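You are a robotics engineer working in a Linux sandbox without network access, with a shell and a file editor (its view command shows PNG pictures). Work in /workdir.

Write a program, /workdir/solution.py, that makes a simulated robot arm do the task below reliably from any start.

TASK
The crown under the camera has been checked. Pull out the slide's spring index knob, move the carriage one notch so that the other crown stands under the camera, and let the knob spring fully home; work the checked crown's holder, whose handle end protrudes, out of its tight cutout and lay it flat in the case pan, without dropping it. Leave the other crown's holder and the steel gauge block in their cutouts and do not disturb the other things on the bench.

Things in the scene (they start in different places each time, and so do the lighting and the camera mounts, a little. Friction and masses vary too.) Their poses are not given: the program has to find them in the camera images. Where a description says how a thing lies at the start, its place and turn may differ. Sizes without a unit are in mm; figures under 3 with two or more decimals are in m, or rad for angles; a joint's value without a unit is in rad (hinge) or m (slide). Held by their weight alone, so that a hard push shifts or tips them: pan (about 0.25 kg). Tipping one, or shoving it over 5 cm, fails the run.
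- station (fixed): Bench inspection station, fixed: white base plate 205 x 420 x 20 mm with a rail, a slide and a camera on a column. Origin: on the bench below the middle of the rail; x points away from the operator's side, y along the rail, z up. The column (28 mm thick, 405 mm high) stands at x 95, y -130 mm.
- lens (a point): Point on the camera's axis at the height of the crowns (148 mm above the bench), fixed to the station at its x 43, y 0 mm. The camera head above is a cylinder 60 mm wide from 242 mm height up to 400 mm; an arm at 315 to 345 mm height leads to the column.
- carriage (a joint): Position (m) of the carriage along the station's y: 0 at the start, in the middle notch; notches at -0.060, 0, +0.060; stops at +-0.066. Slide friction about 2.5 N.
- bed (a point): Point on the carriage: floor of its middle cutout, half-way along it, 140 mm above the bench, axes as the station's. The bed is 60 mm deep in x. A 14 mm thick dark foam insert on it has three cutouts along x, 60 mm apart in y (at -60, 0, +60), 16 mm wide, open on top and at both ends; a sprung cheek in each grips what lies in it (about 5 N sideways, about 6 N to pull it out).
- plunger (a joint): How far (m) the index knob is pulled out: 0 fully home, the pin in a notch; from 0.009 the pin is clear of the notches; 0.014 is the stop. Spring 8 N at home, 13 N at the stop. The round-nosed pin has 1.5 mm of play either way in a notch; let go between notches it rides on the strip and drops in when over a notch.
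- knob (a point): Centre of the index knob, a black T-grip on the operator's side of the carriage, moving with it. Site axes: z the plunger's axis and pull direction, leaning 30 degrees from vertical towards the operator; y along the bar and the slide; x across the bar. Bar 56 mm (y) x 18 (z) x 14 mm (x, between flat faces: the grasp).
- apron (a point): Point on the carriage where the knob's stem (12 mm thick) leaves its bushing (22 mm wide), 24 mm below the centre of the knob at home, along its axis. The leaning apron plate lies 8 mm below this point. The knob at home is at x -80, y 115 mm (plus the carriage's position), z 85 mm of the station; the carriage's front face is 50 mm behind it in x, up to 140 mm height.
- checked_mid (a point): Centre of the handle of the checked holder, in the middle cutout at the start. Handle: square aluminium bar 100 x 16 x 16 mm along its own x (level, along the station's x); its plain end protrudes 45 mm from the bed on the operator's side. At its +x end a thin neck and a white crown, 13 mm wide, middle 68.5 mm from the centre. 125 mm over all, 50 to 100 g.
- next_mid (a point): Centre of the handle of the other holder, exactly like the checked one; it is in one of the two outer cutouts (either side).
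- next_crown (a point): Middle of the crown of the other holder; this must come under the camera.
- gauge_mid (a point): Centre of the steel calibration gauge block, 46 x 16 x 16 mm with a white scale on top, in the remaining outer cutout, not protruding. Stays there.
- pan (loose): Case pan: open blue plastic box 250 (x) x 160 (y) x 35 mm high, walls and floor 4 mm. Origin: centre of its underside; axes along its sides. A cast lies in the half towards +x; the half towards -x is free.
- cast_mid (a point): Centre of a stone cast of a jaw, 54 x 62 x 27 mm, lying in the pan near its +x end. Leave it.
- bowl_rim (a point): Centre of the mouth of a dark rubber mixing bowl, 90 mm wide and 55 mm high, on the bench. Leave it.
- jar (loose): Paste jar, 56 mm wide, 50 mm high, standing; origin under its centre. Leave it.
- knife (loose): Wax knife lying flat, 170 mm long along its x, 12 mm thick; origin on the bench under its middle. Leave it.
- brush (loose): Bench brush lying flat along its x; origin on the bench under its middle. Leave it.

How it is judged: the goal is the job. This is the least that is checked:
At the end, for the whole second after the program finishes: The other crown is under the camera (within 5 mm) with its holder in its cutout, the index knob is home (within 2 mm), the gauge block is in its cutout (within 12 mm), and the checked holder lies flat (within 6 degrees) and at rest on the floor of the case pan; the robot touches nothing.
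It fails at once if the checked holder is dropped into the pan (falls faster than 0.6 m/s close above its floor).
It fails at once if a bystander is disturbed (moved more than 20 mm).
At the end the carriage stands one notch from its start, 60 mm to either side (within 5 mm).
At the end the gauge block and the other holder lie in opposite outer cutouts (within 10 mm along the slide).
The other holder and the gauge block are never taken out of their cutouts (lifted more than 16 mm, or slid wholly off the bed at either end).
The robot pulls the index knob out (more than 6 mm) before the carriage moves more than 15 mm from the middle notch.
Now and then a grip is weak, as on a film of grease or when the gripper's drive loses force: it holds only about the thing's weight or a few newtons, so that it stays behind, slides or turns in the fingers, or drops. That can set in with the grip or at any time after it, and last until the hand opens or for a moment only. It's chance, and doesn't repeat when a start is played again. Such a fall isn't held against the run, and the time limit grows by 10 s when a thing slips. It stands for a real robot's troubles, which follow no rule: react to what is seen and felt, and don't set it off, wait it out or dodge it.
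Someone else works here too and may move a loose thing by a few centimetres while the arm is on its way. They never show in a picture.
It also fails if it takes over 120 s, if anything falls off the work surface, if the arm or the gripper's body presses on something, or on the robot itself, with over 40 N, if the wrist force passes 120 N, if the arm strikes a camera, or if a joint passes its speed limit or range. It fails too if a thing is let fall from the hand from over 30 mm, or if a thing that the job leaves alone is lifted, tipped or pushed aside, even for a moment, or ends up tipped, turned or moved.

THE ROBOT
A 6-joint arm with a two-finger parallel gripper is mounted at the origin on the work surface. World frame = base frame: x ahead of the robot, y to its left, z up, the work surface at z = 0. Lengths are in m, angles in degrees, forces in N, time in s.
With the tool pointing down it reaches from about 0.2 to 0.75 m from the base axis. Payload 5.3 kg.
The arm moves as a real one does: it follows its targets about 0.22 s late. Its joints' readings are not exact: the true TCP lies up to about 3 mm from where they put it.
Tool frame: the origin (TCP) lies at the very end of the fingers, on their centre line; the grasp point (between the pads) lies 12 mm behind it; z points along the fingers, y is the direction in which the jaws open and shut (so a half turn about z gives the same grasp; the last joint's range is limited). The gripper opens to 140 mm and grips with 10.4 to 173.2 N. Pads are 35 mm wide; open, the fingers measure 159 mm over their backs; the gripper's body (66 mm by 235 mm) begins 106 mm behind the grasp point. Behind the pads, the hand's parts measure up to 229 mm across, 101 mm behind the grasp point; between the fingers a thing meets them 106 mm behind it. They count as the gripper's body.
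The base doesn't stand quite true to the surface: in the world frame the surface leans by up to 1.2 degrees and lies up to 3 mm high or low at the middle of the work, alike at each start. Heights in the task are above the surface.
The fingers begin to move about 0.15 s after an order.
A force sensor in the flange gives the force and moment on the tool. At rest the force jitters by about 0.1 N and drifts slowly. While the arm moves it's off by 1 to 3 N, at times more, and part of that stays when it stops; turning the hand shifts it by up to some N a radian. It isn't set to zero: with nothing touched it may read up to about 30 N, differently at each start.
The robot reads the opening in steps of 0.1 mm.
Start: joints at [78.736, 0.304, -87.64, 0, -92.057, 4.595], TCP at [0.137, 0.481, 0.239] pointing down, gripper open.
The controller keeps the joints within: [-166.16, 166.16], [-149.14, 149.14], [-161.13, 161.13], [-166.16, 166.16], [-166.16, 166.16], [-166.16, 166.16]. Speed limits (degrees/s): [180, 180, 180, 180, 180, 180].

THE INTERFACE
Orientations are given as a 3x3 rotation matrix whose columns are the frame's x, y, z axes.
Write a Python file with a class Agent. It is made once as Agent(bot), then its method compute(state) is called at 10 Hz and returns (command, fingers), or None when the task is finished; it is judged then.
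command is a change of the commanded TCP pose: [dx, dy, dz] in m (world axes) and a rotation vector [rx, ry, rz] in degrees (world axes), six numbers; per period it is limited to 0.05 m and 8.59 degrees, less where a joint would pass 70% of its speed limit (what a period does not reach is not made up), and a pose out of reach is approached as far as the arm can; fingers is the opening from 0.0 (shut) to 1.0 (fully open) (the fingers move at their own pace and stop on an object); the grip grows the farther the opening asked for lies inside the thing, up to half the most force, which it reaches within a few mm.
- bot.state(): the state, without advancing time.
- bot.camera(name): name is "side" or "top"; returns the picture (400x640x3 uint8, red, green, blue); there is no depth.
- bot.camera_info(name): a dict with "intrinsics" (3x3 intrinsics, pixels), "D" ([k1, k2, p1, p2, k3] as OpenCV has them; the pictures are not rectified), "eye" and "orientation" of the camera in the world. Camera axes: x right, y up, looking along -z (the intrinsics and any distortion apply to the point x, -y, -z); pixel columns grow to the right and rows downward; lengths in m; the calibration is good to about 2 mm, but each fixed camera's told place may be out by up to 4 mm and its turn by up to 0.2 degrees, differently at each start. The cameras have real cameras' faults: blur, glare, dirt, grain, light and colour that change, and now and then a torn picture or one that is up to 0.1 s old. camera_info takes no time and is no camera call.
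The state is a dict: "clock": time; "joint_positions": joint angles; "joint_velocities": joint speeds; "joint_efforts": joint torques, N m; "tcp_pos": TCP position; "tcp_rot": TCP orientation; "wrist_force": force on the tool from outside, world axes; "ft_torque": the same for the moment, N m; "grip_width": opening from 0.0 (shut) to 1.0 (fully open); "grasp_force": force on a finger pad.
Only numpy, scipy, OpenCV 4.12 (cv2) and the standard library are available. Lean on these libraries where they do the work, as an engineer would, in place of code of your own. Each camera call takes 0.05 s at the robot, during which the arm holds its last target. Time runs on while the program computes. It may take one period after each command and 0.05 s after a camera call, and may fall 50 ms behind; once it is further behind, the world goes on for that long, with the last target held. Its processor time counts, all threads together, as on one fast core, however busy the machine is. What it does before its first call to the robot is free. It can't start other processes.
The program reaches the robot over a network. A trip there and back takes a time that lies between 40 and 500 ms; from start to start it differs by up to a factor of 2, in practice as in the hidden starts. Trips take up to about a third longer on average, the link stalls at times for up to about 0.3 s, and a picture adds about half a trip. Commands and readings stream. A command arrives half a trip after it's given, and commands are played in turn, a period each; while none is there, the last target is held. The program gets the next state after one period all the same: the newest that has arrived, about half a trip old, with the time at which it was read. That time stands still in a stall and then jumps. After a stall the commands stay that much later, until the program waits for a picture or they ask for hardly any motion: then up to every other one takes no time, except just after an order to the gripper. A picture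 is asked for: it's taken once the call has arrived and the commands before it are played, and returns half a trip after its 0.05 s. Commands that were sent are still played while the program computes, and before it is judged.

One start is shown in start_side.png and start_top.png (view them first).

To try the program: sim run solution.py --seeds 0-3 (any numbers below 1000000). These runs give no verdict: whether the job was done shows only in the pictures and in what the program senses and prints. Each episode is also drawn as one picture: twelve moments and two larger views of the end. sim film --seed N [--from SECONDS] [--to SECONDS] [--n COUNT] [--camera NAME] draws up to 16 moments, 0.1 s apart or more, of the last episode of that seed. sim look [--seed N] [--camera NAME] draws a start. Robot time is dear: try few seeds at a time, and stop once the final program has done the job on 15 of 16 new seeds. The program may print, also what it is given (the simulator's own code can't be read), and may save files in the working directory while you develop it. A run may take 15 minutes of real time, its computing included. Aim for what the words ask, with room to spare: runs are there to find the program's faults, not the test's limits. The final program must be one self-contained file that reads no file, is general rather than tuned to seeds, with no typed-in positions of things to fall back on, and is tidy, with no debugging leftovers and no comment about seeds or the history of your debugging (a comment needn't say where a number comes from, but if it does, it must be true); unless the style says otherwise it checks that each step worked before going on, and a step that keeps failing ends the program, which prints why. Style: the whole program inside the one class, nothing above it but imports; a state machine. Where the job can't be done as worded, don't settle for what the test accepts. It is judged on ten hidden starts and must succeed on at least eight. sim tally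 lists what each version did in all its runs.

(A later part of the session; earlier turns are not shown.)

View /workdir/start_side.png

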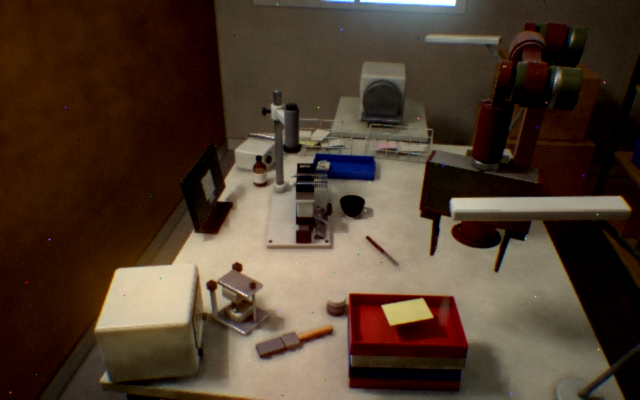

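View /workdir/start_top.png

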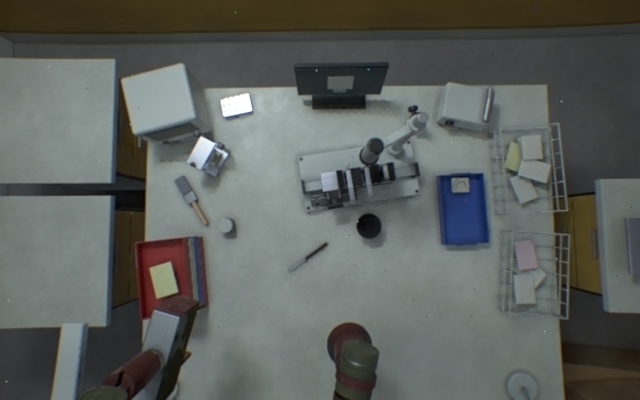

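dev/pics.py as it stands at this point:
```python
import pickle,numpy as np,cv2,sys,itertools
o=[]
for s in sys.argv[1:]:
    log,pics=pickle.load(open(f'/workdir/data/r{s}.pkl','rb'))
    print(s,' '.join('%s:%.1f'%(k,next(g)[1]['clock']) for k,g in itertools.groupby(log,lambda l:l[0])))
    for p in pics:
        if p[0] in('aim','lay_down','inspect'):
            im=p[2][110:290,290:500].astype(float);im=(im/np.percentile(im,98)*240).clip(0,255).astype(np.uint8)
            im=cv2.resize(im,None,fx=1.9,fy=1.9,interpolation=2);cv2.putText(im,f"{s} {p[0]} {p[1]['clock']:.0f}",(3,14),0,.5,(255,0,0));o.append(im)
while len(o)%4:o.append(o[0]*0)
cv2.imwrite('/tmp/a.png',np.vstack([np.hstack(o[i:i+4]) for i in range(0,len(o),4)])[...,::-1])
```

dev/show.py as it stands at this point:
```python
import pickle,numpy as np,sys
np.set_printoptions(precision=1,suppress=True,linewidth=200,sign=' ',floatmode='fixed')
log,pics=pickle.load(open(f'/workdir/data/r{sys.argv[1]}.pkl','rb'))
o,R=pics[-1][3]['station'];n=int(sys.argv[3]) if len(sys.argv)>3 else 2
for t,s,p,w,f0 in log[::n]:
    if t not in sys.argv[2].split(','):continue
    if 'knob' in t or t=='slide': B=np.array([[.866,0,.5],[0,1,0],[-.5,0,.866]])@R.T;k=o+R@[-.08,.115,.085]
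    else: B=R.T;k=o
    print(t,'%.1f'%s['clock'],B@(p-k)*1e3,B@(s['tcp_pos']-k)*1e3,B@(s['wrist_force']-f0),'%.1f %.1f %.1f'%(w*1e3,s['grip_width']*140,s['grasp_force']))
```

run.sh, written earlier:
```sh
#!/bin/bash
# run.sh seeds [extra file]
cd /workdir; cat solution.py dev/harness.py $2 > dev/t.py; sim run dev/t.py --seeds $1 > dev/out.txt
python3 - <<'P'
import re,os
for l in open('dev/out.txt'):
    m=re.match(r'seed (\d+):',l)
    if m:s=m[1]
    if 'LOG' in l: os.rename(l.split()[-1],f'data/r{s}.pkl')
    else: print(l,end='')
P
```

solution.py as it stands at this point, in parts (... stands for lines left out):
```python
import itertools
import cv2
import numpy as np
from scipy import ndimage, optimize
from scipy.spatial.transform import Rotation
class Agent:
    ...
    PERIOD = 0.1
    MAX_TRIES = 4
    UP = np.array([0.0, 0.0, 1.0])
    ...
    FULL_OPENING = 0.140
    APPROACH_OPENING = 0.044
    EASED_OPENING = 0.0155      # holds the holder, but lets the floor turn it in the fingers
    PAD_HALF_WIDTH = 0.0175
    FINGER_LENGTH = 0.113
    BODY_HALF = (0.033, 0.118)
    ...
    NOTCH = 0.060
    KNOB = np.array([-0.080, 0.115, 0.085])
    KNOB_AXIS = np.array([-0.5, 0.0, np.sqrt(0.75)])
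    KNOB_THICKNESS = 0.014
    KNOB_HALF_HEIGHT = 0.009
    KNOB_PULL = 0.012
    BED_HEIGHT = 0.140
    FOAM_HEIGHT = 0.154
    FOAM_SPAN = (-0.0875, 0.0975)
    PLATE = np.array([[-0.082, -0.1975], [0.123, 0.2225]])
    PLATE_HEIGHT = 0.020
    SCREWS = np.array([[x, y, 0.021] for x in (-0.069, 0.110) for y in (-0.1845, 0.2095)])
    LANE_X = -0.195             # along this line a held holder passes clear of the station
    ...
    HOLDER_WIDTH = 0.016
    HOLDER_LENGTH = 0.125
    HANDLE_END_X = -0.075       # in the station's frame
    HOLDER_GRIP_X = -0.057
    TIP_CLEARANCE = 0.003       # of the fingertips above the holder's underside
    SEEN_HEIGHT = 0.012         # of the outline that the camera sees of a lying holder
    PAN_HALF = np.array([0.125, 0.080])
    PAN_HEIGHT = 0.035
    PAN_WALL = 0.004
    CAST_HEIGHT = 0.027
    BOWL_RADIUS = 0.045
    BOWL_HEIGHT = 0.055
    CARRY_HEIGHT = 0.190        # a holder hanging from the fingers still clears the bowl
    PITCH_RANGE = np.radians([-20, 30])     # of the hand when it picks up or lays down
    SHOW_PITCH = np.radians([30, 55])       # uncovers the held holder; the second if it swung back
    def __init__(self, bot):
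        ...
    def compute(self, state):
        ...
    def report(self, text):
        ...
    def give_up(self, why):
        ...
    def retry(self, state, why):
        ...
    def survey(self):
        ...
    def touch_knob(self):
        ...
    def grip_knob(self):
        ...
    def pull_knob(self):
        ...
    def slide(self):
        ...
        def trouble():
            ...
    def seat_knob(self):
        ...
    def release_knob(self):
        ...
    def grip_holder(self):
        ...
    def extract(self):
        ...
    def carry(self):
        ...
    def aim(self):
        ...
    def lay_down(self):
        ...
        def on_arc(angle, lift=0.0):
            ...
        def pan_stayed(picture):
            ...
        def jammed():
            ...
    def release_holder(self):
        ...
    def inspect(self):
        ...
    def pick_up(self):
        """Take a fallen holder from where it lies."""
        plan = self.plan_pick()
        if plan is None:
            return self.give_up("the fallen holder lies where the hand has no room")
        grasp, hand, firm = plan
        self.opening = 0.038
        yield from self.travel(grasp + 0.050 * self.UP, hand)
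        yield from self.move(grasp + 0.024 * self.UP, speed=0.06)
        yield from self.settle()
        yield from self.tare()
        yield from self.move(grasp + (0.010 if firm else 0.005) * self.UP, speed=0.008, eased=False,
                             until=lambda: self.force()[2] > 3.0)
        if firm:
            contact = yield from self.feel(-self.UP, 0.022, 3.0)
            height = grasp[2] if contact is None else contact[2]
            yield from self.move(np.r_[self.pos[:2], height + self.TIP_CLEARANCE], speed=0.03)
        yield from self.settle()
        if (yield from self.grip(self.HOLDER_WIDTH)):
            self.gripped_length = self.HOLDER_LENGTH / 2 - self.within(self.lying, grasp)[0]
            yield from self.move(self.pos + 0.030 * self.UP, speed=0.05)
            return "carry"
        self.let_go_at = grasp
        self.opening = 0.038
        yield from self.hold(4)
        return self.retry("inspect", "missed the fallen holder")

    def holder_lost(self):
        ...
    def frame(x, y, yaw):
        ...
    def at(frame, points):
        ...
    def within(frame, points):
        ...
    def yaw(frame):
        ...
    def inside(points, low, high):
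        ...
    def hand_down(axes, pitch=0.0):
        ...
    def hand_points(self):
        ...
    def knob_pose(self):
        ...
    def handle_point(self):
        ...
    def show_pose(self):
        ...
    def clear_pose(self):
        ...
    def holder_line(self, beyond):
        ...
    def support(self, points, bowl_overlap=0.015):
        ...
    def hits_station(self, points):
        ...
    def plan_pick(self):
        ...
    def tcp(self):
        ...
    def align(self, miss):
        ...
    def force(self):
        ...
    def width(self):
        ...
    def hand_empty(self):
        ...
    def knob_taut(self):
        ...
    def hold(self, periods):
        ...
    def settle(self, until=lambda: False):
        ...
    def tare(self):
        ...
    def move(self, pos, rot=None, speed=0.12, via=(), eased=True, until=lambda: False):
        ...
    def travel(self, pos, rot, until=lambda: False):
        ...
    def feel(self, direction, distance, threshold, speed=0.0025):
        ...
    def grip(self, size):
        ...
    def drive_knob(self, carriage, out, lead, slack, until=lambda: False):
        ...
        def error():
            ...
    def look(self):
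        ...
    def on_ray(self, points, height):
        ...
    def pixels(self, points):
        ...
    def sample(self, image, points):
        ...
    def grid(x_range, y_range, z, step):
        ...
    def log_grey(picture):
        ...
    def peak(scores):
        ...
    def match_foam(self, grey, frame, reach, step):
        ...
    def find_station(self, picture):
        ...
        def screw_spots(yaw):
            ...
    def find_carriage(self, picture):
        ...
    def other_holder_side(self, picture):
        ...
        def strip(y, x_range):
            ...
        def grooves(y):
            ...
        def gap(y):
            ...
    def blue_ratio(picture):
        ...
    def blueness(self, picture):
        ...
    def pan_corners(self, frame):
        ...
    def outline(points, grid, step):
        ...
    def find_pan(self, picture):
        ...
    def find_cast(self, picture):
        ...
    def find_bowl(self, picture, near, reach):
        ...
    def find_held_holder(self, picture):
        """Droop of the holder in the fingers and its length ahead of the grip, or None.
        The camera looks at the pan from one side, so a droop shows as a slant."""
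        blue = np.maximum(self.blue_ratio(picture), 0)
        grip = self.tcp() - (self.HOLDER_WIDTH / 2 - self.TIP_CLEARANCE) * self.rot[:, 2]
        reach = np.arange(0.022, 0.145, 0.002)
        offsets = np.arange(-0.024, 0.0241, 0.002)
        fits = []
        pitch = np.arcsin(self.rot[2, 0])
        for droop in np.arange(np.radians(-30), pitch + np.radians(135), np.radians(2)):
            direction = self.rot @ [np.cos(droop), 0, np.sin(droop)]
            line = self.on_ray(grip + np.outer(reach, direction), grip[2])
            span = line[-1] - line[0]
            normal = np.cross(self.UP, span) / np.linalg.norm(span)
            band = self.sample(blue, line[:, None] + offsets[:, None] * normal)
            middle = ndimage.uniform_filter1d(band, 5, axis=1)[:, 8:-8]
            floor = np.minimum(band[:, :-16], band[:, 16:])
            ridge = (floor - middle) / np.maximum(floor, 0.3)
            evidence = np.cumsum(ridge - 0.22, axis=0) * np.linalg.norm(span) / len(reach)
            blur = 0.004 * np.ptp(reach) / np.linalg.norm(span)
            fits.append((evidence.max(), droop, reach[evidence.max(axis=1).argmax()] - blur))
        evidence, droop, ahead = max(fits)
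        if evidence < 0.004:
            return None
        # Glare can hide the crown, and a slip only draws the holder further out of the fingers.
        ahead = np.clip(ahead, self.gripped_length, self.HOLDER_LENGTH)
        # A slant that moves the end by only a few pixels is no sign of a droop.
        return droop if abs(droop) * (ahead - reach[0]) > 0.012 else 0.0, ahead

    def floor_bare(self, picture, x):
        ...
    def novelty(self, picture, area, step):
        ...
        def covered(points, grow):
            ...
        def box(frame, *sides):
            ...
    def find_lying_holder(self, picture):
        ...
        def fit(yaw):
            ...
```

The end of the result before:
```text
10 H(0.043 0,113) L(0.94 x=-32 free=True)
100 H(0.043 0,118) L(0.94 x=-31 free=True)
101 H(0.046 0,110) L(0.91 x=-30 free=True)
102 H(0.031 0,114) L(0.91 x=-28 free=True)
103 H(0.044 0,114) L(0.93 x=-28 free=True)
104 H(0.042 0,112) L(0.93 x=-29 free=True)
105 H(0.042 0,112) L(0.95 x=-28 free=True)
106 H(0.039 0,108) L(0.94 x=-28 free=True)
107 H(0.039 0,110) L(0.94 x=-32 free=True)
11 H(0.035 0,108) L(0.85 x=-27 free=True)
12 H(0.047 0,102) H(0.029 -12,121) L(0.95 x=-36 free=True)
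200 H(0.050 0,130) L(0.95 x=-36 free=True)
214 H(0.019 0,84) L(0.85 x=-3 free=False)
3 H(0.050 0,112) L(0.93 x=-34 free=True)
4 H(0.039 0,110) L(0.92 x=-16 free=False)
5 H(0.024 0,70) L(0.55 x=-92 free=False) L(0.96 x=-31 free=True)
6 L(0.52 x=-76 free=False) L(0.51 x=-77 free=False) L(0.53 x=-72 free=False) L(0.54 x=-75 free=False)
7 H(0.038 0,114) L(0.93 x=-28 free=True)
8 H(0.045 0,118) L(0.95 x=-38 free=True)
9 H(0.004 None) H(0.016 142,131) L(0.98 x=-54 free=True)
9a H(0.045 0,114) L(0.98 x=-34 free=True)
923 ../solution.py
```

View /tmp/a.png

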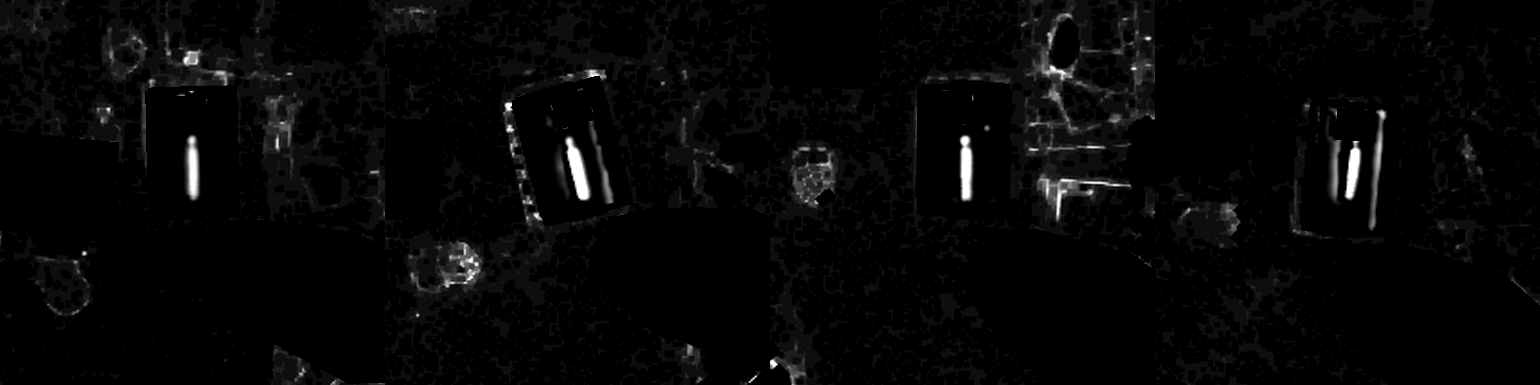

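```bash
cd /workdir; sed -i 's/if evidence < 0.004:/if evidence < 0.007:/' solution.py
cat > dev/p1.py <<'E'
    def plan(s):
        k=int(abs(s.station[0][0])*100) if s.station else 0
        return {51:[('extract',12,8,.0165)]}.get(k,[('carry',16,3,.02)])
E
dev/run.sh 10,214 "dev/inj.py dev/p1.py"; python3 dev/pics.py 10 214; sim run solution.py --seeds 214
```

View /tmp/a.png

```text
seed 10: ran (49.69 s, 0.53 s of it while the program computed)
  peaks (forces smoothed over 0.04 s; joint_speed as a share of its limit): {'wrist_N': 19.08, 'joint_speed': 0.37}
  printed:
      1.1 s: station at [ 0.62  -0.015], pan at [ 0.51  -0.363], carriage to go to +0.060
     30.3 s: knob home, carriage at +0.0589
    INJECT carry 16 3 0.02
     45.0 s: holder fell; going to inspect
     48.0 s: holder is not lying free on the floor of the pan; going to pick_up
     48.0 s: giving up: the fallen holder lies where the hand has no room
seed 214: ran (73.38 s, 0.62 s of it while the program computed)
  peaks (forces smoothed over 0.04 s; joint_speed as a share of its limit): {'wrist_N': 22.71, 'joint_speed': 0.33}
  printed:
      1.1 s: station at [0.517 0.061], pan at [ 0.508 -0.367], carriage to go to +0.060
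     29.0 s: knob home, carriage at +0.0587
    INJECT extract 12 8 0.0165
     40.6 s: holder stayed behind; going to grip_holder
     55.3 s: holder droops 0 deg, 92 mm ahead of the grip
     71.7 s: holder lies on the floor of the pan
seed 10 drawn, picture: /workdir/pics/film_69_10.png
seed 214 drawn, picture: /workdir/pics/film_69_214.png
2 run
10 survey:0.0 touch_knob:0.0 grip_knob:10.8 pull_knob:17.8 slide:19.4 seat_knob:24.2 release_knob:27.7 grip_holder:30.3 extract:39.3 carry:42.6 inspect:45.0
214 survey:0.0 touch_knob:0.0 grip_knob:10.2 pull_knob:16.2 slide:17.8 seat_knob:21.8 release_knob:26.6 grip_holder:29.0 extract:38.2 grip_holder:40.6 extract:47.2 carry:50.5 aim:53.9 lay_down:54.0 release_holder:65.7 inspect:68.0
seed 214: ran (65.79 s, 0.64 s of it while the program computed)
  peaks (forces smoothed over 0.04 s; joint_speed as a share of its limit): {'wrist_N': 22.71, 'joint_speed': 0.33}
  printed:
      1.1 s: station at [0.517 0.061], pan at [ 0.508 -0.367], carriage to go to +0.060
     29.3 s: knob home, carriage at +0.0590
     38.6 s: the grip is weak; taking a new one
     47.9 s: holder droops 0 deg, 107 mm ahead of the grip
     64.2 s: holder lies on the floor of the pan
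seed 214 drawn, picture: /workdir/pics/film_70_214.png
1 run
```

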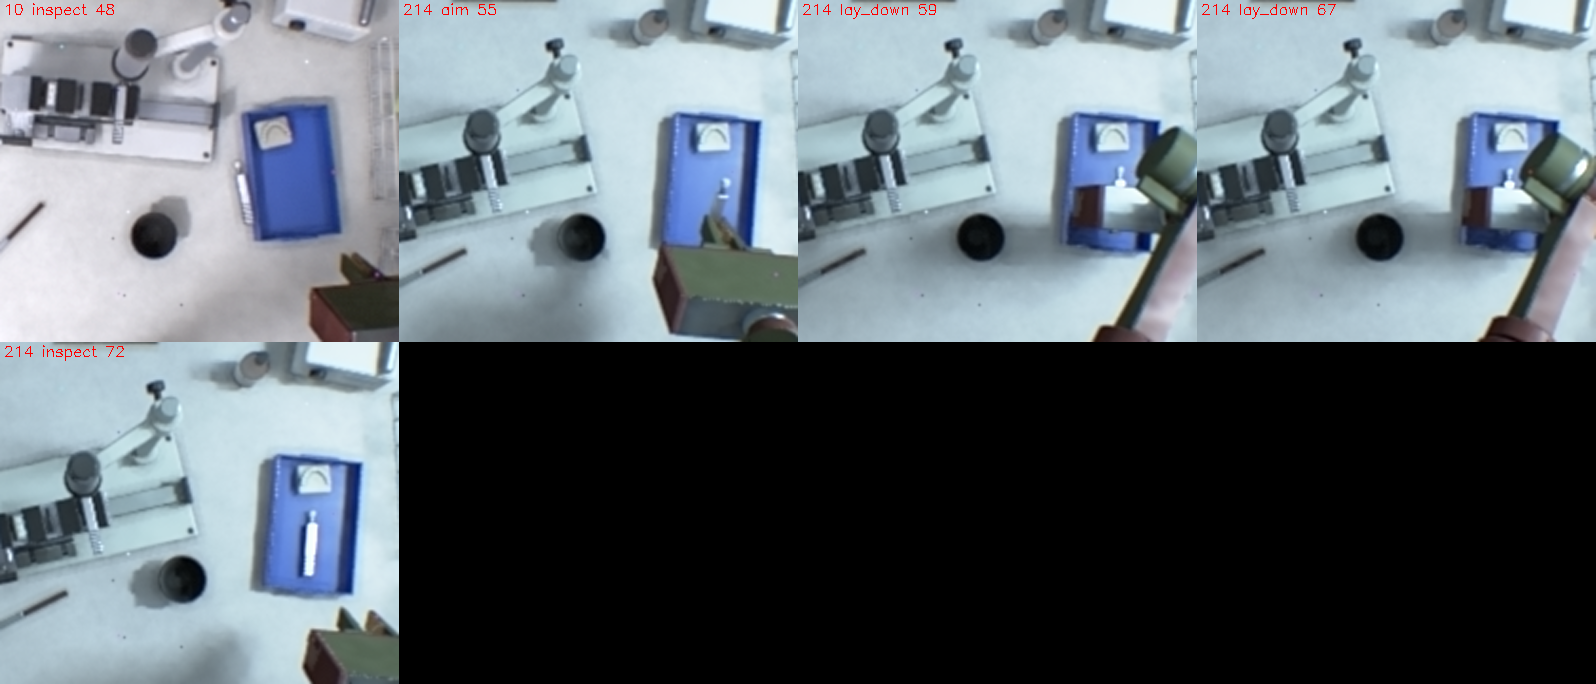

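```bash
cd /workdir; echo "    def plan(s): return [('extract',30,3,.02)]" > dev/p1.py; dev/run.sh 3 "dev/inj.py dev/p1.py"; python3 dev/pics.py 3
```

View /tmp/a.png

```text
seed 3: ran (98.99 s, 0.92 s of it while the program computed)
  peaks (forces smoothed over 0.04 s; joint_speed as a share of its limit): {'wrist_N': 55.09, 'joint_speed': 0.29}
  printed:
      1.6 s: station at [ 0.668 -0.   ], pan at [ 0.569 -0.383], carriage to go to +0.060
     33.8 s: knob home, carriage at +0.0603
    INJECT extract 30 3 0.02
     46.4 s: holder fell; going to inspect
     51.6 s: holder is not lying free on the floor of the pan; going to pick_up
     76.0 s: holder droops 0 deg, 66 mm ahead of the grip
     97.2 s: holder lies on the floor of the pan
seed 3 drawn, picture: /workdir/pics/film_71_3.png
1 run
3 survey:0.0 touch_knob:0.0 grip_knob:12.3 pull_knob:18.5 slide:21.2 seat_knob:26.3 release_knob:30.7 grip_holder:33.8 extract:42.4 carry:45.7 inspect:46.4 pick_up:49.6 carry:69.7 aim:73.8 lay_down:73.9 release_holder:88.9 inspect:92.3
```

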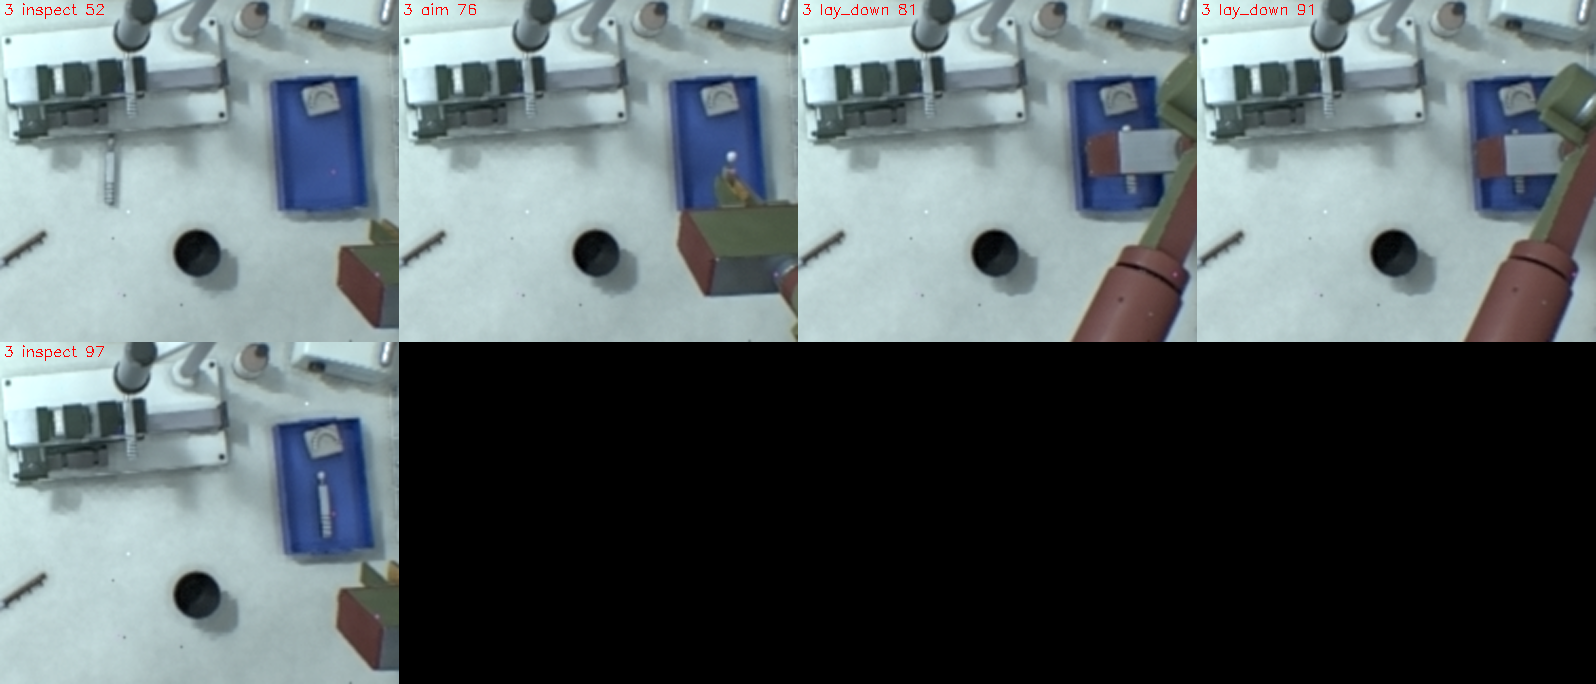

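```bash
cd /workdir; python3 dev/show.py 3 pick_up 3 | tail -26; python3 dev/show.py 3 lay_down,release_holder 3 | tail -12
```

```text
pick_up 62.1 [-156.2   31.9    2.3] [-153.0   32.7    5.1] [ 0.1  0.3  0.3] 38.0 38.0 0.0
pick_up 62.4 [-156.2   31.9    1.5] [-153.0   32.7    4.4] [-0.2  0.4  0.2] 38.0 38.0 0.0
pick_up 62.6 [-156.2   31.9    0.8] [-153.0   32.7    3.7] [-0.3  0.1  0.3] 38.0 38.0 0.0
pick_up 63.0 [-156.2   31.9    0.0] [-153.1   32.7    2.9] [ 0.2  0.0 -0.3] 38.0 38.0 0.0
pick_up 63.3 [-156.2   31.9   -0.7] [-153.0   32.7    2.2] [ 0.0 -0.2  0.2] 38.0 38.0 0.0
pick_up 63.5 [-156.2   31.9   -1.5] [-153.0   32.7    1.4] [-0.7  0.1  1.6] 38.0 38.0 0.9
pick_up 63.9 [-156.2   31.9    3.9] [-153.0   32.7    1.4] [-3.2  1.2  8.7] 38.0 38.0 4.4
pick_up 64.2 [-156.2   31.9    3.9] [-153.0   32.7    1.3] [-5.7  1.4 15.3] 38.0 38.0 7.8
pick_up 64.5 [-156.2   31.9    3.9] [-153.0   32.7    1.3] [-5.6  1.8 15.3] 38.0 38.0 7.8
pick_up 64.7 [-156.2   31.9    3.9] [-153.0   32.7    1.3] [-5.4  1.4 15.4] 37.0 38.0 7.8
pick_up 65.0 [-156.2   31.9    3.9] [-153.0   32.7    1.3] [ 0.1 -0.3 -0.1] 35.2 38.0 7.8
pick_up 65.3 [-156.3   31.1    3.9] [-153.0   32.5    1.3] [ -0.1 -11.3  -2.1] 39.2 37.2 6.7
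pick_up 65.7 [-156.9   24.0    3.9] [-152.9   32.5    1.3] [  4.3 -11.4  -4.7] 39.2 36.4 5.4
pick_up 66.0 [-157.1   21.3    3.9] [-152.9   32.6    1.3] [ 5.9 -3.9 -4.7] 39.2 34.0 5.6
pick_up 66.2 [-157.1   21.3    3.9] [-152.7   34.5    1.4] [  3.3  21.2  18.6] 39.2 39.0 17.1
pick_up 66.6 [-157.1   21.3    3.9] [-152.7   33.7    1.5] [  4.7  27.3  21.1] 39.2 38.9 18.4
pick_up 66.9 [-157.1   21.3    3.9] [-152.7   32.4    1.5] [  7.1  27.5  17.3] 39.2 38.9 16.5
pick_up 67.1 [-157.1   21.3    3.9] [-152.7   32.4    1.5] [  7.1  27.6  17.3] 8.0 38.9 16.6
pick_up 67.4 [-157.1   21.3    3.9] [-152.7   32.4    1.5] [  6.8  27.6  17.1] 8.0 38.9 16.6
pick_up 67.7 [-157.1   21.3    3.9] [-153.2   26.6    1.6] [  6.8  -1.1 -15.4] 8.0 15.6 86.6
pick_up 68.0 [-157.1   21.3    3.9] [-155.2   23.2    1.7] [  5.8  -0.9 -16.3] 8.0 15.6 86.6
pick_up 68.4 [-157.1   21.3    3.9] [-155.6   22.2    2.9] [  5.7  -1.3 -16.8] 8.0 15.6 86.6
pick_up 68.7 [-157.1   21.3    3.9] [-154.5   22.0    4.4] [  5.8  -1.3 -17.3] 8.0 15.6 86.6
pick_up 68.9 [-157.1   21.3    3.9] [-153.9   22.0    4.9] [  6.0  -1.6 -16.9] 8.0 15.6 86.6
pick_up 69.2 [-157.1   21.3   18.9] [-153.8   21.9    4.9] [  5.7  -1.9 -16.6] 8.0 15.6 86.6
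pick_up 69.6 [-157.1   21.3   33.9] [-153.8   21.9    5.0] [  5.8  -1.7 -17.0] 8.0 15.6 86.6
lay_down 86.4 [-176.9 -366.0   10.1] [-173.4 -364.8   14.2] [ 0.4  0.5  0.2] 15.5 15.8 17.1
lay_down 86.8 [-176.9 -366.0    9.1] [-173.8 -365.3   12.9] [ 0.1  0.1 -0.2] 15.5 15.8 17.1
lay_down 87.1 [-176.9 -366.0    8.0] [-173.8 -365.3   11.8] [-0.1  0.3 -0.0] 15.5 15.8 17.1
lay_down 87.4 [-176.9 -366.0    7.0] [-173.8 -365.3   10.8] [ 0.3 -0.2 -0.1] 15.5 15.8 17.1
lay_down 87.6 [-176.9 -366.0    5.9] [-173.7 -365.3   10.0] [ 0.2  0.1  0.4] 15.5 15.8 17.1
lay_down 88.0 [-176.9 -366.0    4.9] [-173.8 -365.3    8.7] [ 0.3  0.4 -0.1] 15.5 15.8 17.1
lay_down 88.3 [-176.9 -366.0    3.8] [-173.8 -365.3    7.7] [ 0.2  0.4 -0.0] 15.5 15.8 17.1
lay_down 88.5 [-176.9 -366.0    2.8] [-173.7 -365.4    7.2] [ 0.1  1.1  4.4] 15.5 15.8 17.1
release_holder 88.9 [-176.9 -366.0    4.4] [-173.3 -365.7    7.1] [-1.6  1.5 11.7] 36.0 15.8 17.2
release_holder 91.4 [-176.9 -366.0    4.4] [-172.9 -366.2    7.0] [-2.3  4.3 20.8] 36.0 15.8 17.7
release_holder 91.7 [-176.9 -366.0    6.6] [-172.9 -366.2    7.0] [-2.5  3.8 20.6] 36.0 15.8 17.7
release_holder 92.0 [-176.9 -366.0   26.6] [-172.9 -366.2    6.9] [  0.6   4.4  14.2] 36.0 35.9 6.8
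```

```bash
cd /workdir; python3 - <<'E'
s=open('solution.py').read()
a='''            yield from self.move(np.r_[self.pos[:2], height + self.TIP_CLEARANCE], speed=0.03)
'''
assert a in s
s=s.replace(a,'''            # The joints stick on a short reversal, so lift well clear and come down again.
            for lift in (0.016, self.TIP_CLEARANCE):
                yield from self.move(np.r_[self.pos[:2], height + lift], speed=0.02)
''')
open('solution.py','w').write(s)
E
dev/run.sh 3 "dev/inj.py dev/p1.py"; python3 dev/show.py 3 pick_up 3 | tail -20
```

```text
seed 3: ran (99.86 s, 0.93 s of it while the program computed)
  peaks (forces smoothed over 0.04 s; joint_speed as a share of its limit): {'wrist_N': 29.97, 'joint_speed': 0.29}
  printed:
      1.6 s: station at [ 0.668 -0.   ], pan at [ 0.569 -0.383], carriage to go to +0.060
     34.7 s: knob home, carriage at +0.0601
    INJECT extract 30 3 0.02
     47.2 s: holder fell; going to inspect
     52.5 s: holder is not lying free on the floor of the pan; going to pick_up
     78.1 s: holder droops 0 deg, 66 mm ahead of the grip
     98.1 s: holder lies on the floor of the pan
seed 3 drawn, picture: /workdir/pics/film_72_3.png
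1 run
pick_up 65.7 [-158.2   42.0   11.8] [-156.6   42.7    1.5] [ 1.9 -0.0 -0.7] 38.0 38.0 0.1
pick_up 66.0 [-158.2   42.0    4.7] [-156.2   42.7   12.8] [ 0.1  0.3 -0.2] 38.0 38.0 0.0
pick_up 66.3 [-158.2   42.0    3.9] [-155.1   42.8   16.4] [-0.1  0.2 -1.1] 38.0 38.0 0.0
pick_up 66.6 [-158.2   42.0    3.9] [-151.3   42.8   15.4] [ 0.2 -0.4  0.8] 38.0 38.0 0.0
pick_up 66.9 [-158.2   42.0    3.9] [-154.3   42.8    6.5] [ 0.1  0.2 -0.6] 38.0 38.0 0.0
pick_up 67.2 [-158.2   42.0    3.9] [-154.9   42.8    5.0] [ 0.3  0.1 -0.4] 38.0 38.0 0.0
pick_up 67.5 [-158.2   42.0    3.9] [-154.9   42.9    4.8] [ 0.3 -0.3 -0.4] 37.0 38.0 0.0
pick_up 67.8 [-158.2   42.0    3.9] [-155.0   43.2    4.8] [-0.4  0.1 -0.1] 35.2 38.0 0.0
pick_up 68.1 [-158.2   42.0    3.9] [-154.9   43.2    4.8] [-0.4  0.3 -0.1] 32.5 37.1 0.0
pick_up 68.4 [-158.2   42.0    3.9] [-154.9   43.2    4.8] [-0.3  0.3  0.2] 29.8 35.8 0.0
pick_up 68.7 [-158.2   42.0    3.9] [-155.0   43.2    4.8] [-0.0  0.3 -0.0] 27.1 33.5 0.0
pick_up 69.0 [-158.2   42.0    3.9] [-154.9   43.2    4.8] [-0.3  0.2  0.2] 24.4 30.9 0.0
pick_up 69.3 [-158.2   42.0    3.9] [-154.9   43.2    4.8] [-0.3  0.1 -0.2] 21.7 28.2 0.0
pick_up 69.6 [-158.2   42.0    3.9] [-154.9   43.2    4.8] [-0.3  0.1 -0.1] 19.0 25.4 0.1
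pick_up 69.9 [-158.2   42.0    3.9] [-154.9   43.2    4.8] [-0.1  0.3 -0.3] 16.3 22.9 0.1
pick_up 70.2 [-158.2   42.0    3.9] [-154.9   43.2    4.8] [-0.2  0.4 -0.3] 13.6 20.0 0.1
pick_up 70.5 [-158.2   42.0    3.9] [-154.9   43.3    4.8] [-0.1  0.5 -0.0] 8.0 17.3 0.1
pick_up 70.8 [-158.2   42.0    3.9] [-154.9   43.2    4.8] [-0.2 -0.1  0.3] 8.0 15.7 51.8
pick_up 71.1 [-158.2   42.0    6.2] [-154.9   43.2    4.8] [-0.1 -0.1  0.3] 8.0 15.5 86.6
pick_up 71.4 [-158.2   42.0   26.2] [-154.9   43.2    4.8] [-0.1  0.2  0.2] 8.0 15.5 86.6
```

```bash
cd /workdir; awk 'length>120' solution.py; md5sum solution.py; sim run solution.py --seeds 300-307 > data/f1.txt; sim run solution.py --seeds 308-315 > data/f2.txt; cat data/f1.txt data/f2.txt | grep -v "drawn\|printed"; python3 - <<'E'
import cv2,glob,numpy as np
o=[]
for s in range(300,316):
    im=cv2.imread(glob.glob(f'pics/film_*_{s}.png')[0])[675+130:675+340,200:520]
    im=cv2.resize(im,None,fx=1.5,fy=1.5,interpolation=2);cv2.putText(im,str(s),(4,18),0,.6,(0,0,255),2);o.append(im)
cv2.imwrite('/tmp/a.png',np.vstack([np.hstack(o[i:i+4]) for i in range(0,16,4)]))
E
```

View /tmp/a.png

```text
f9d571359ba61beac55e0805912e1c07  solution.py
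seed 300: ran (63.48 s, 0.62 s of it while the program computed)
  peaks (forces smoothed over 0.04 s; joint_speed as a share of its limit): {'wrist_N': 19.86, 'joint_speed': 0.25}
      1.1 s: station at [0.63  0.005], pan at [ 0.531 -0.379], carriage to go to +0.060
     29.9 s: knob home, carriage at +0.0598
     46.0 s: holder droops 0 deg, 112 mm ahead of the grip
     61.9 s: holder lies on the floor of the pan
seed 301: ran (66.02 s, 0.64 s of it while the program computed)
  peaks (forces smoothed over 0.04 s; joint_speed as a share of its limit): {'wrist_N': 25.84, 'joint_speed': 0.42}
      1.5 s: station at [0.526 0.009], pan at [ 0.474 -0.369], carriage to go to +0.060
     29.8 s: knob home, carriage at +0.0614
     46.2 s: holder droops 0 deg, 112 mm ahead of the grip
     64.3 s: holder lies on the floor of the pan
seed 302: ran (69.61 s, 0.7 s of it while the program computed)
  peaks (forces smoothed over 0.04 s; joint_speed as a share of its limit): {'wrist_N': 20.77, 'joint_speed': 0.28}
      1.2 s: station at [0.554 0.112], pan at [ 0.607 -0.282], carriage to go to -0.060
     27.3 s: knob home, carriage at -0.0601
     37.6 s: holder stayed behind; going to grip_holder
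     51.7 s: holder droops 0 deg, 116 mm ahead of the grip
     68.0 s: holder lies on the floor of the pan
seed 303: ran (64.8 s, 0.63 s of it while the program computed)
  peaks (forces smoothed over 0.04 s; joint_speed as a share of its limit): {'wrist_N': 20.57, 'joint_speed': 0.31}
      1.3 s: station at [0.584 0.146], pan at [ 0.46  -0.306], carriage to go to +0.060
     29.9 s: knob home, carriage at +0.0595
     46.9 s: holder droops 0 deg, 112 mm ahead of the grip
     63.1 s: holder lies on the floor of the pan
seed 304: ran (65.1 s, 0.64 s of it while the program computed)
  peaks (forces smoothed over 0.04 s; joint_speed as a share of its limit): {'wrist_N': 22.82, 'joint_speed': 0.33}
      1.3 s: station at [0.6   0.098], pan at [ 0.439 -0.414], carriage to go to -0.060
     30.1 s: knob home, carriage at -0.0591
     47.1 s: holder droops 0 deg, 116 mm ahead of the grip
     63.4 s: holder lies on the floor of the pan
seed 305: ran (8.05 s, 0.81 s of it while the program computed)
  peaks (forces smoothed over 0.04 s; joint_speed as a share of its limit): {'wrist_N': 0.08, 'joint_speed': 0.0}
      1.3 s: pan or cast not found; going to survey
      2.9 s: pan or cast not found; going to survey
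      4.6 s: pan or cast not found; going to survey
      6.4 s: giving up: pan or cast not found
seed 306: ran (66.24 s, 0.63 s of it while the program computed)
  peaks (forces smoothed over 0.04 s; joint_speed as a share of its limit): {'wrist_N': 27.24, 'joint_speed': 0.38}
      1.3 s: station at [0.589 0.012], pan at [ 0.46 -0.33], carriage to go to +0.060
     30.7 s: knob home, carriage at +0.0580
     47.9 s: holder droops 0 deg, 114 mm ahead of the grip
     64.6 s: holder lies on the floor of the pan
seed 307: ran (65.31 s, 0.62 s of it while the program computed)
  peaks (forces smoothed over 0.04 s; joint_speed as a share of its limit): {'wrist_N': 19.3, 'joint_speed': 0.29}
      1.1 s: station at [0.584 0.113], pan at [ 0.614 -0.304], carriage to go to +0.060
     29.9 s: knob home, carriage at +0.0599
     46.9 s: holder droops 0 deg, 112 mm ahead of the grip
     63.7 s: holder lies on the floor of the pan
8 run
seed 308: ran (66.89 s, 0.66 s of it while the program computed)
  peaks (forces smoothed over 0.04 s; joint_speed as a share of its limit): {'wrist_N': 25.42, 'joint_speed': 0.45}
      1.4 s: station at [0.659 0.006], pan at [ 0.442 -0.244], carriage to go to -0.060
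     31.4 s: knob home, carriage at -0.0586
     48.1 s: holder droops 0 deg, 119 mm ahead of the grip
     65.2 s: holder lies on the floor of the pan
seed 309: ran (65.79 s, 0.61 s of it while the program computed)
  peaks (forces smoothed over 0.04 s; joint_speed as a share of its limit): {'wrist_N': 23.05, 'joint_speed': 0.3}
      1.1 s: station at [0.551 0.046], pan at [ 0.493 -0.289], carriage to go to -0.060
     32.3 s: knob home, carriage at -0.0593
     48.0 s: holder droops 0 deg, 114 mm ahead of the grip
     64.2 s: holder lies on the floor of the pan
seed 310: ran (65.6 s, 0.65 s of it while the program computed)
  peaks (forces smoothed over 0.04 s; joint_speed as a share of its limit): {'wrist_N': 22.82, 'joint_speed': 0.25}
      1.3 s: station at [0.626 0.118], pan at [ 0.56  -0.285], carriage to go to +0.060
     30.3 s: knob home, carriage at +0.0591
     46.7 s: holder droops 0 deg, 112 mm ahead of the grip
     63.9 s: holder lies on the floor of the pan
seed 311: ran (68.42 s, 0.66 s of it while the program computed)
  peaks (forces smoothed over 0.04 s; joint_speed as a share of its limit): {'wrist_N': 25.98, 'joint_speed': 0.41}
      1.7 s: station at [0.634 0.019], pan at [ 0.402 -0.311], carriage to go to +0.060
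     31.3 s: knob home, carriage at +0.0601
     49.1 s: holder droops 0 deg, 117 mm ahead of the grip
     66.7 s: holder lies on the floor of the pan
seed 312: ran (68.23 s, 0.66 s of it while the program computed)
  peaks (forces smoothed over 0.04 s; joint_speed as a share of its limit): {'wrist_N': 25.27, 'joint_speed': 0.34}
      1.6 s: station at [0.555 0.16 ], pan at [ 0.475 -0.367], carriage to go to -0.060
     31.6 s: knob home, carriage at -0.0592
     49.1 s: holder droops 0 deg, 112 mm ahead of the grip
     66.6 s: holder lies on the floor of the pan
seed 313: ran (67.83 s, 0.64 s of it while the program computed)
  peaks (forces smoothed over 0.04 s; joint_speed as a share of its limit): {'wrist_N': 24.45, 'joint_speed': 0.27}
      1.5 s: station at [0.623 0.076], pan at [ 0.556 -0.254], carriage to go to +0.060
     31.8 s: knob home, carriage at +0.0594
     48.7 s: holder droops 0 deg, 112 mm ahead of the grip
     66.1 s: holder lies on the floor of the pan
seed 314: ran (71.98 s, 0.75 s of it while the program computed)
  peaks (forces smoothed over 0.04 s; joint_speed as a share of its limit): {'wrist_N': 35.16, 'joint_speed': 0.32}
      1.7 s: station at [ 0.57  -0.009], pan at [ 0.594 -0.367], carriage to go to +0.060
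     33.2 s: knob home, carriage at +0.0597
     50.6 s: holder droops 0 deg, 114 mm ahead of the grip
     70.2 s: holder lies on the floor of the pan
seed 315: ran (73.19 s, 0.7 s of it while the program computed)
  peaks (forces smoothed over 0.04 s; joint_speed as a share of its limit): {'wrist_N': 27.79, 'joint_speed': 0.34}
      1.4 s: station at [0.564 0.049], pan at [ 0.509 -0.328], carriage to go to -0.060
     29.9 s: knob home, carriage at -0.0592
     40.0 s: holder stayed behind; going to grip_holder
     54.2 s: holder droops 0 deg, 107 mm ahead of the grip
     71.5 s: holder lies on the floor of the pan
8 run
```

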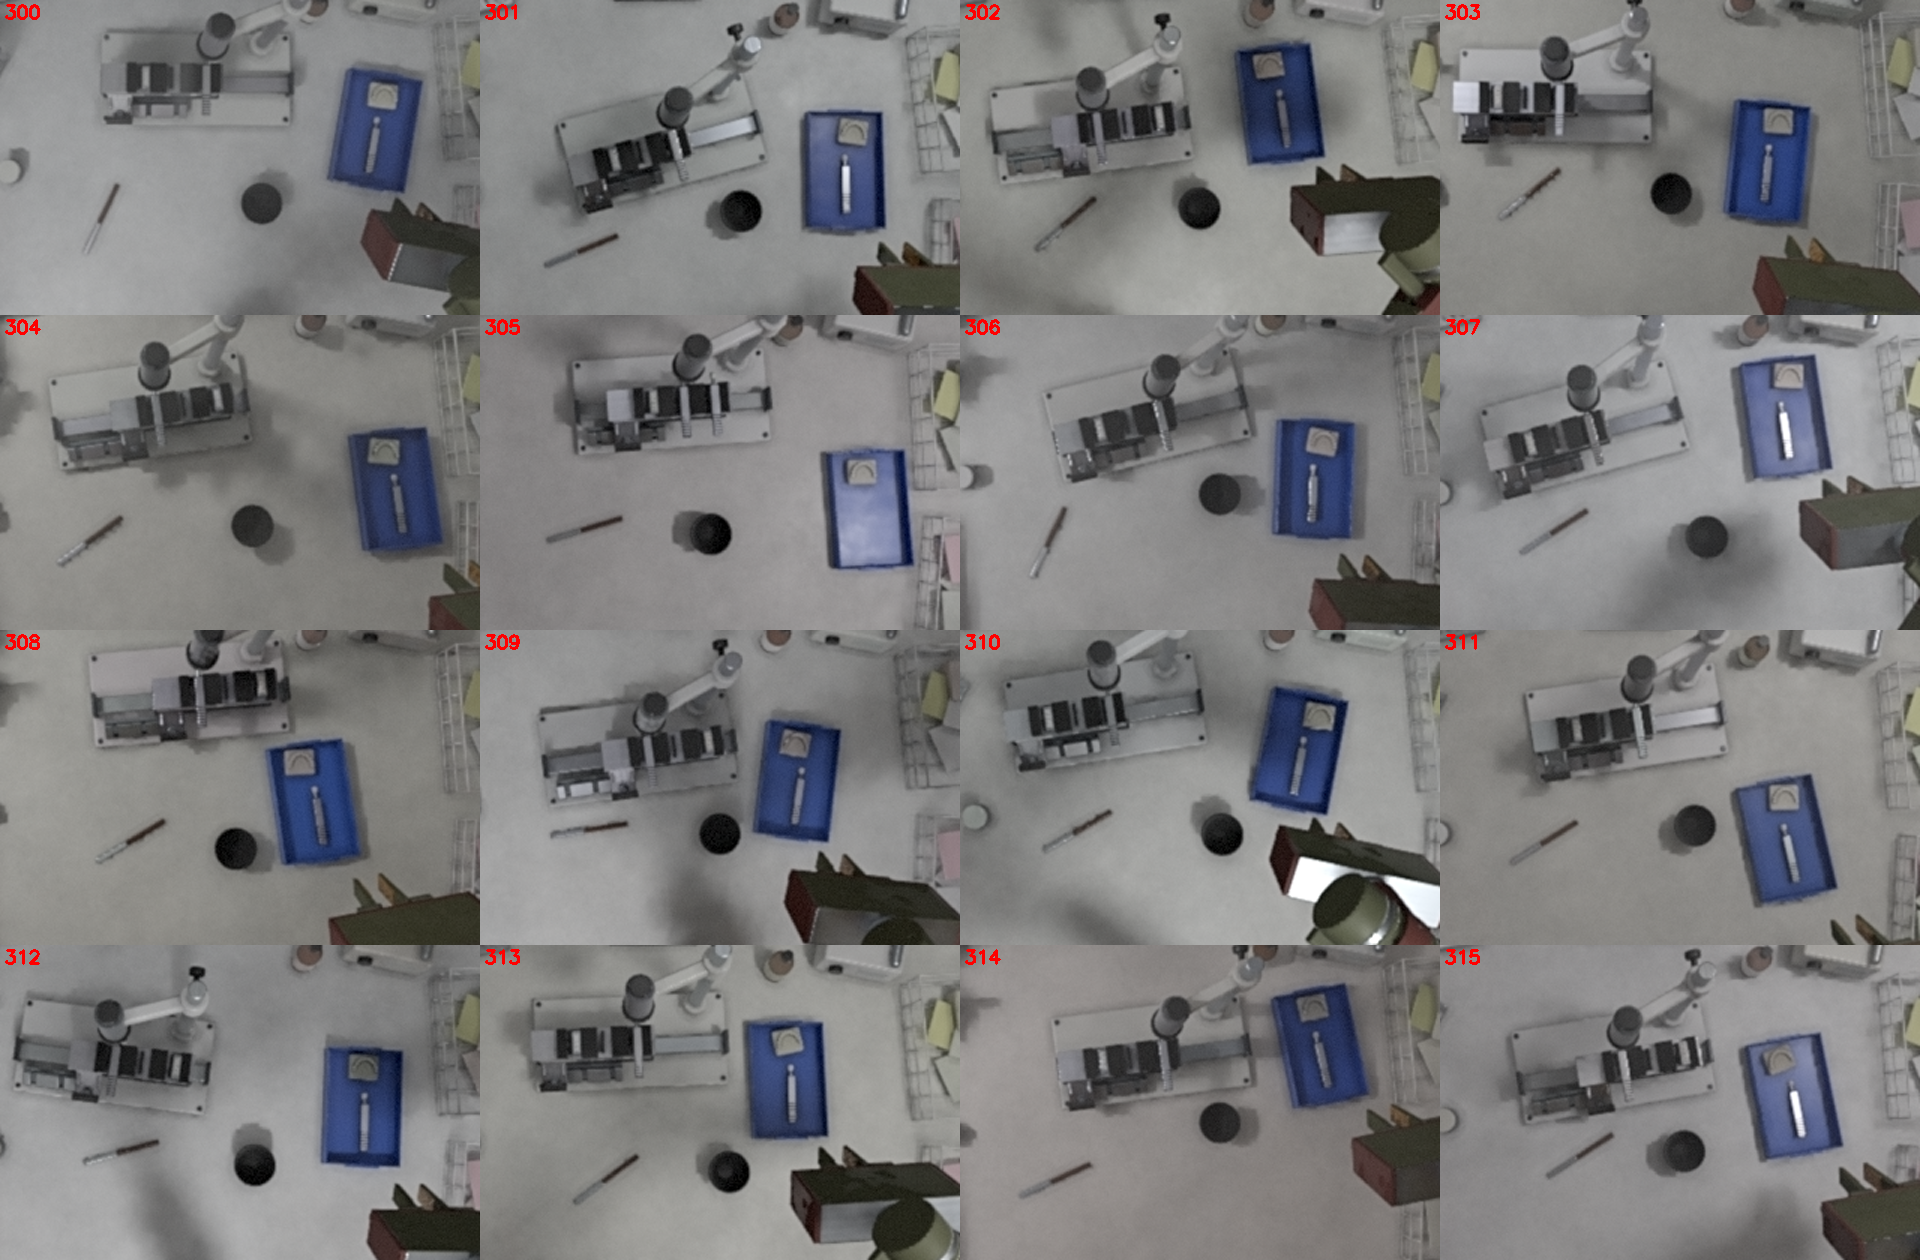

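```bash
cd /workdir; md5sum solution.py; sim tally solution.py | tail -30; rm -rf __pycache__
```

```text
f9d571359ba61beac55e0805912e1c07  solution.py
versions 1-11: 36 runs
version 12, dev/t.py: 1 runs, on seeds 12; peak wrist force 24 N, highest fall 0 mm, largest shift of a thing to be left alone 3 mm
version 13, dev/t.py: 8 runs, on seeds 100-107; peak wrist force 28 N, highest fall 0 mm, largest shift of a thing to be left alone 0 mm
version 14, dev/t.py: 2 runs, on seeds 100,103; peak wrist force 25 N, highest fall 0 mm, largest shift of a thing to be left alone 0 mm
version 15, dev/t.py: 1 runs, on seeds 9; peak wrist force 29 N, highest fall 0 mm, largest shift of a thing to be left alone 2 mm
version 16, dev/t.py: 1 runs, on seeds 9; peak wrist force 29 N, highest fall 0 mm, largest shift of a thing to be left alone 10 mm
version 17, solution.py: 16 runs, on seeds 200-215; peak wrist force 39 N, highest fall 0 mm, largest shift of a thing to be left alone 1 mm
version 18, dev/t.py: 2 runs, on seeds 200,214; peak wrist force 24 N, highest fall 0 mm, largest shift of a thing to be left alone 0 mm
version 19, dev/t.py: 2 runs, on seeds 10,214; peak wrist force 23 N, highest fall 143 mm, largest shift of a thing to be left alone 0 mm
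version 20, solution.py: 1 runs, on seeds 214; peak wrist force 23 N, highest fall 0 mm, largest shift of a thing to be left alone 0 mm
version 21, dev/t.py: 1 runs, on seeds 3; peak wrist force 55 N, highest fall 120 mm, largest shift of a thing to be left alone 6 mm
version 22, dev/t.py: 1 runs, on seeds 3; peak wrist force 30 N, highest fall 108 mm, largest shift of a thing to be left alone 0 mm
version 23, solution.py as it stands: 16 runs, on seeds 300-315; peak wrist force 35 N, highest fall 0 mm, largest shift of a thing to be left alone 0 mm
```

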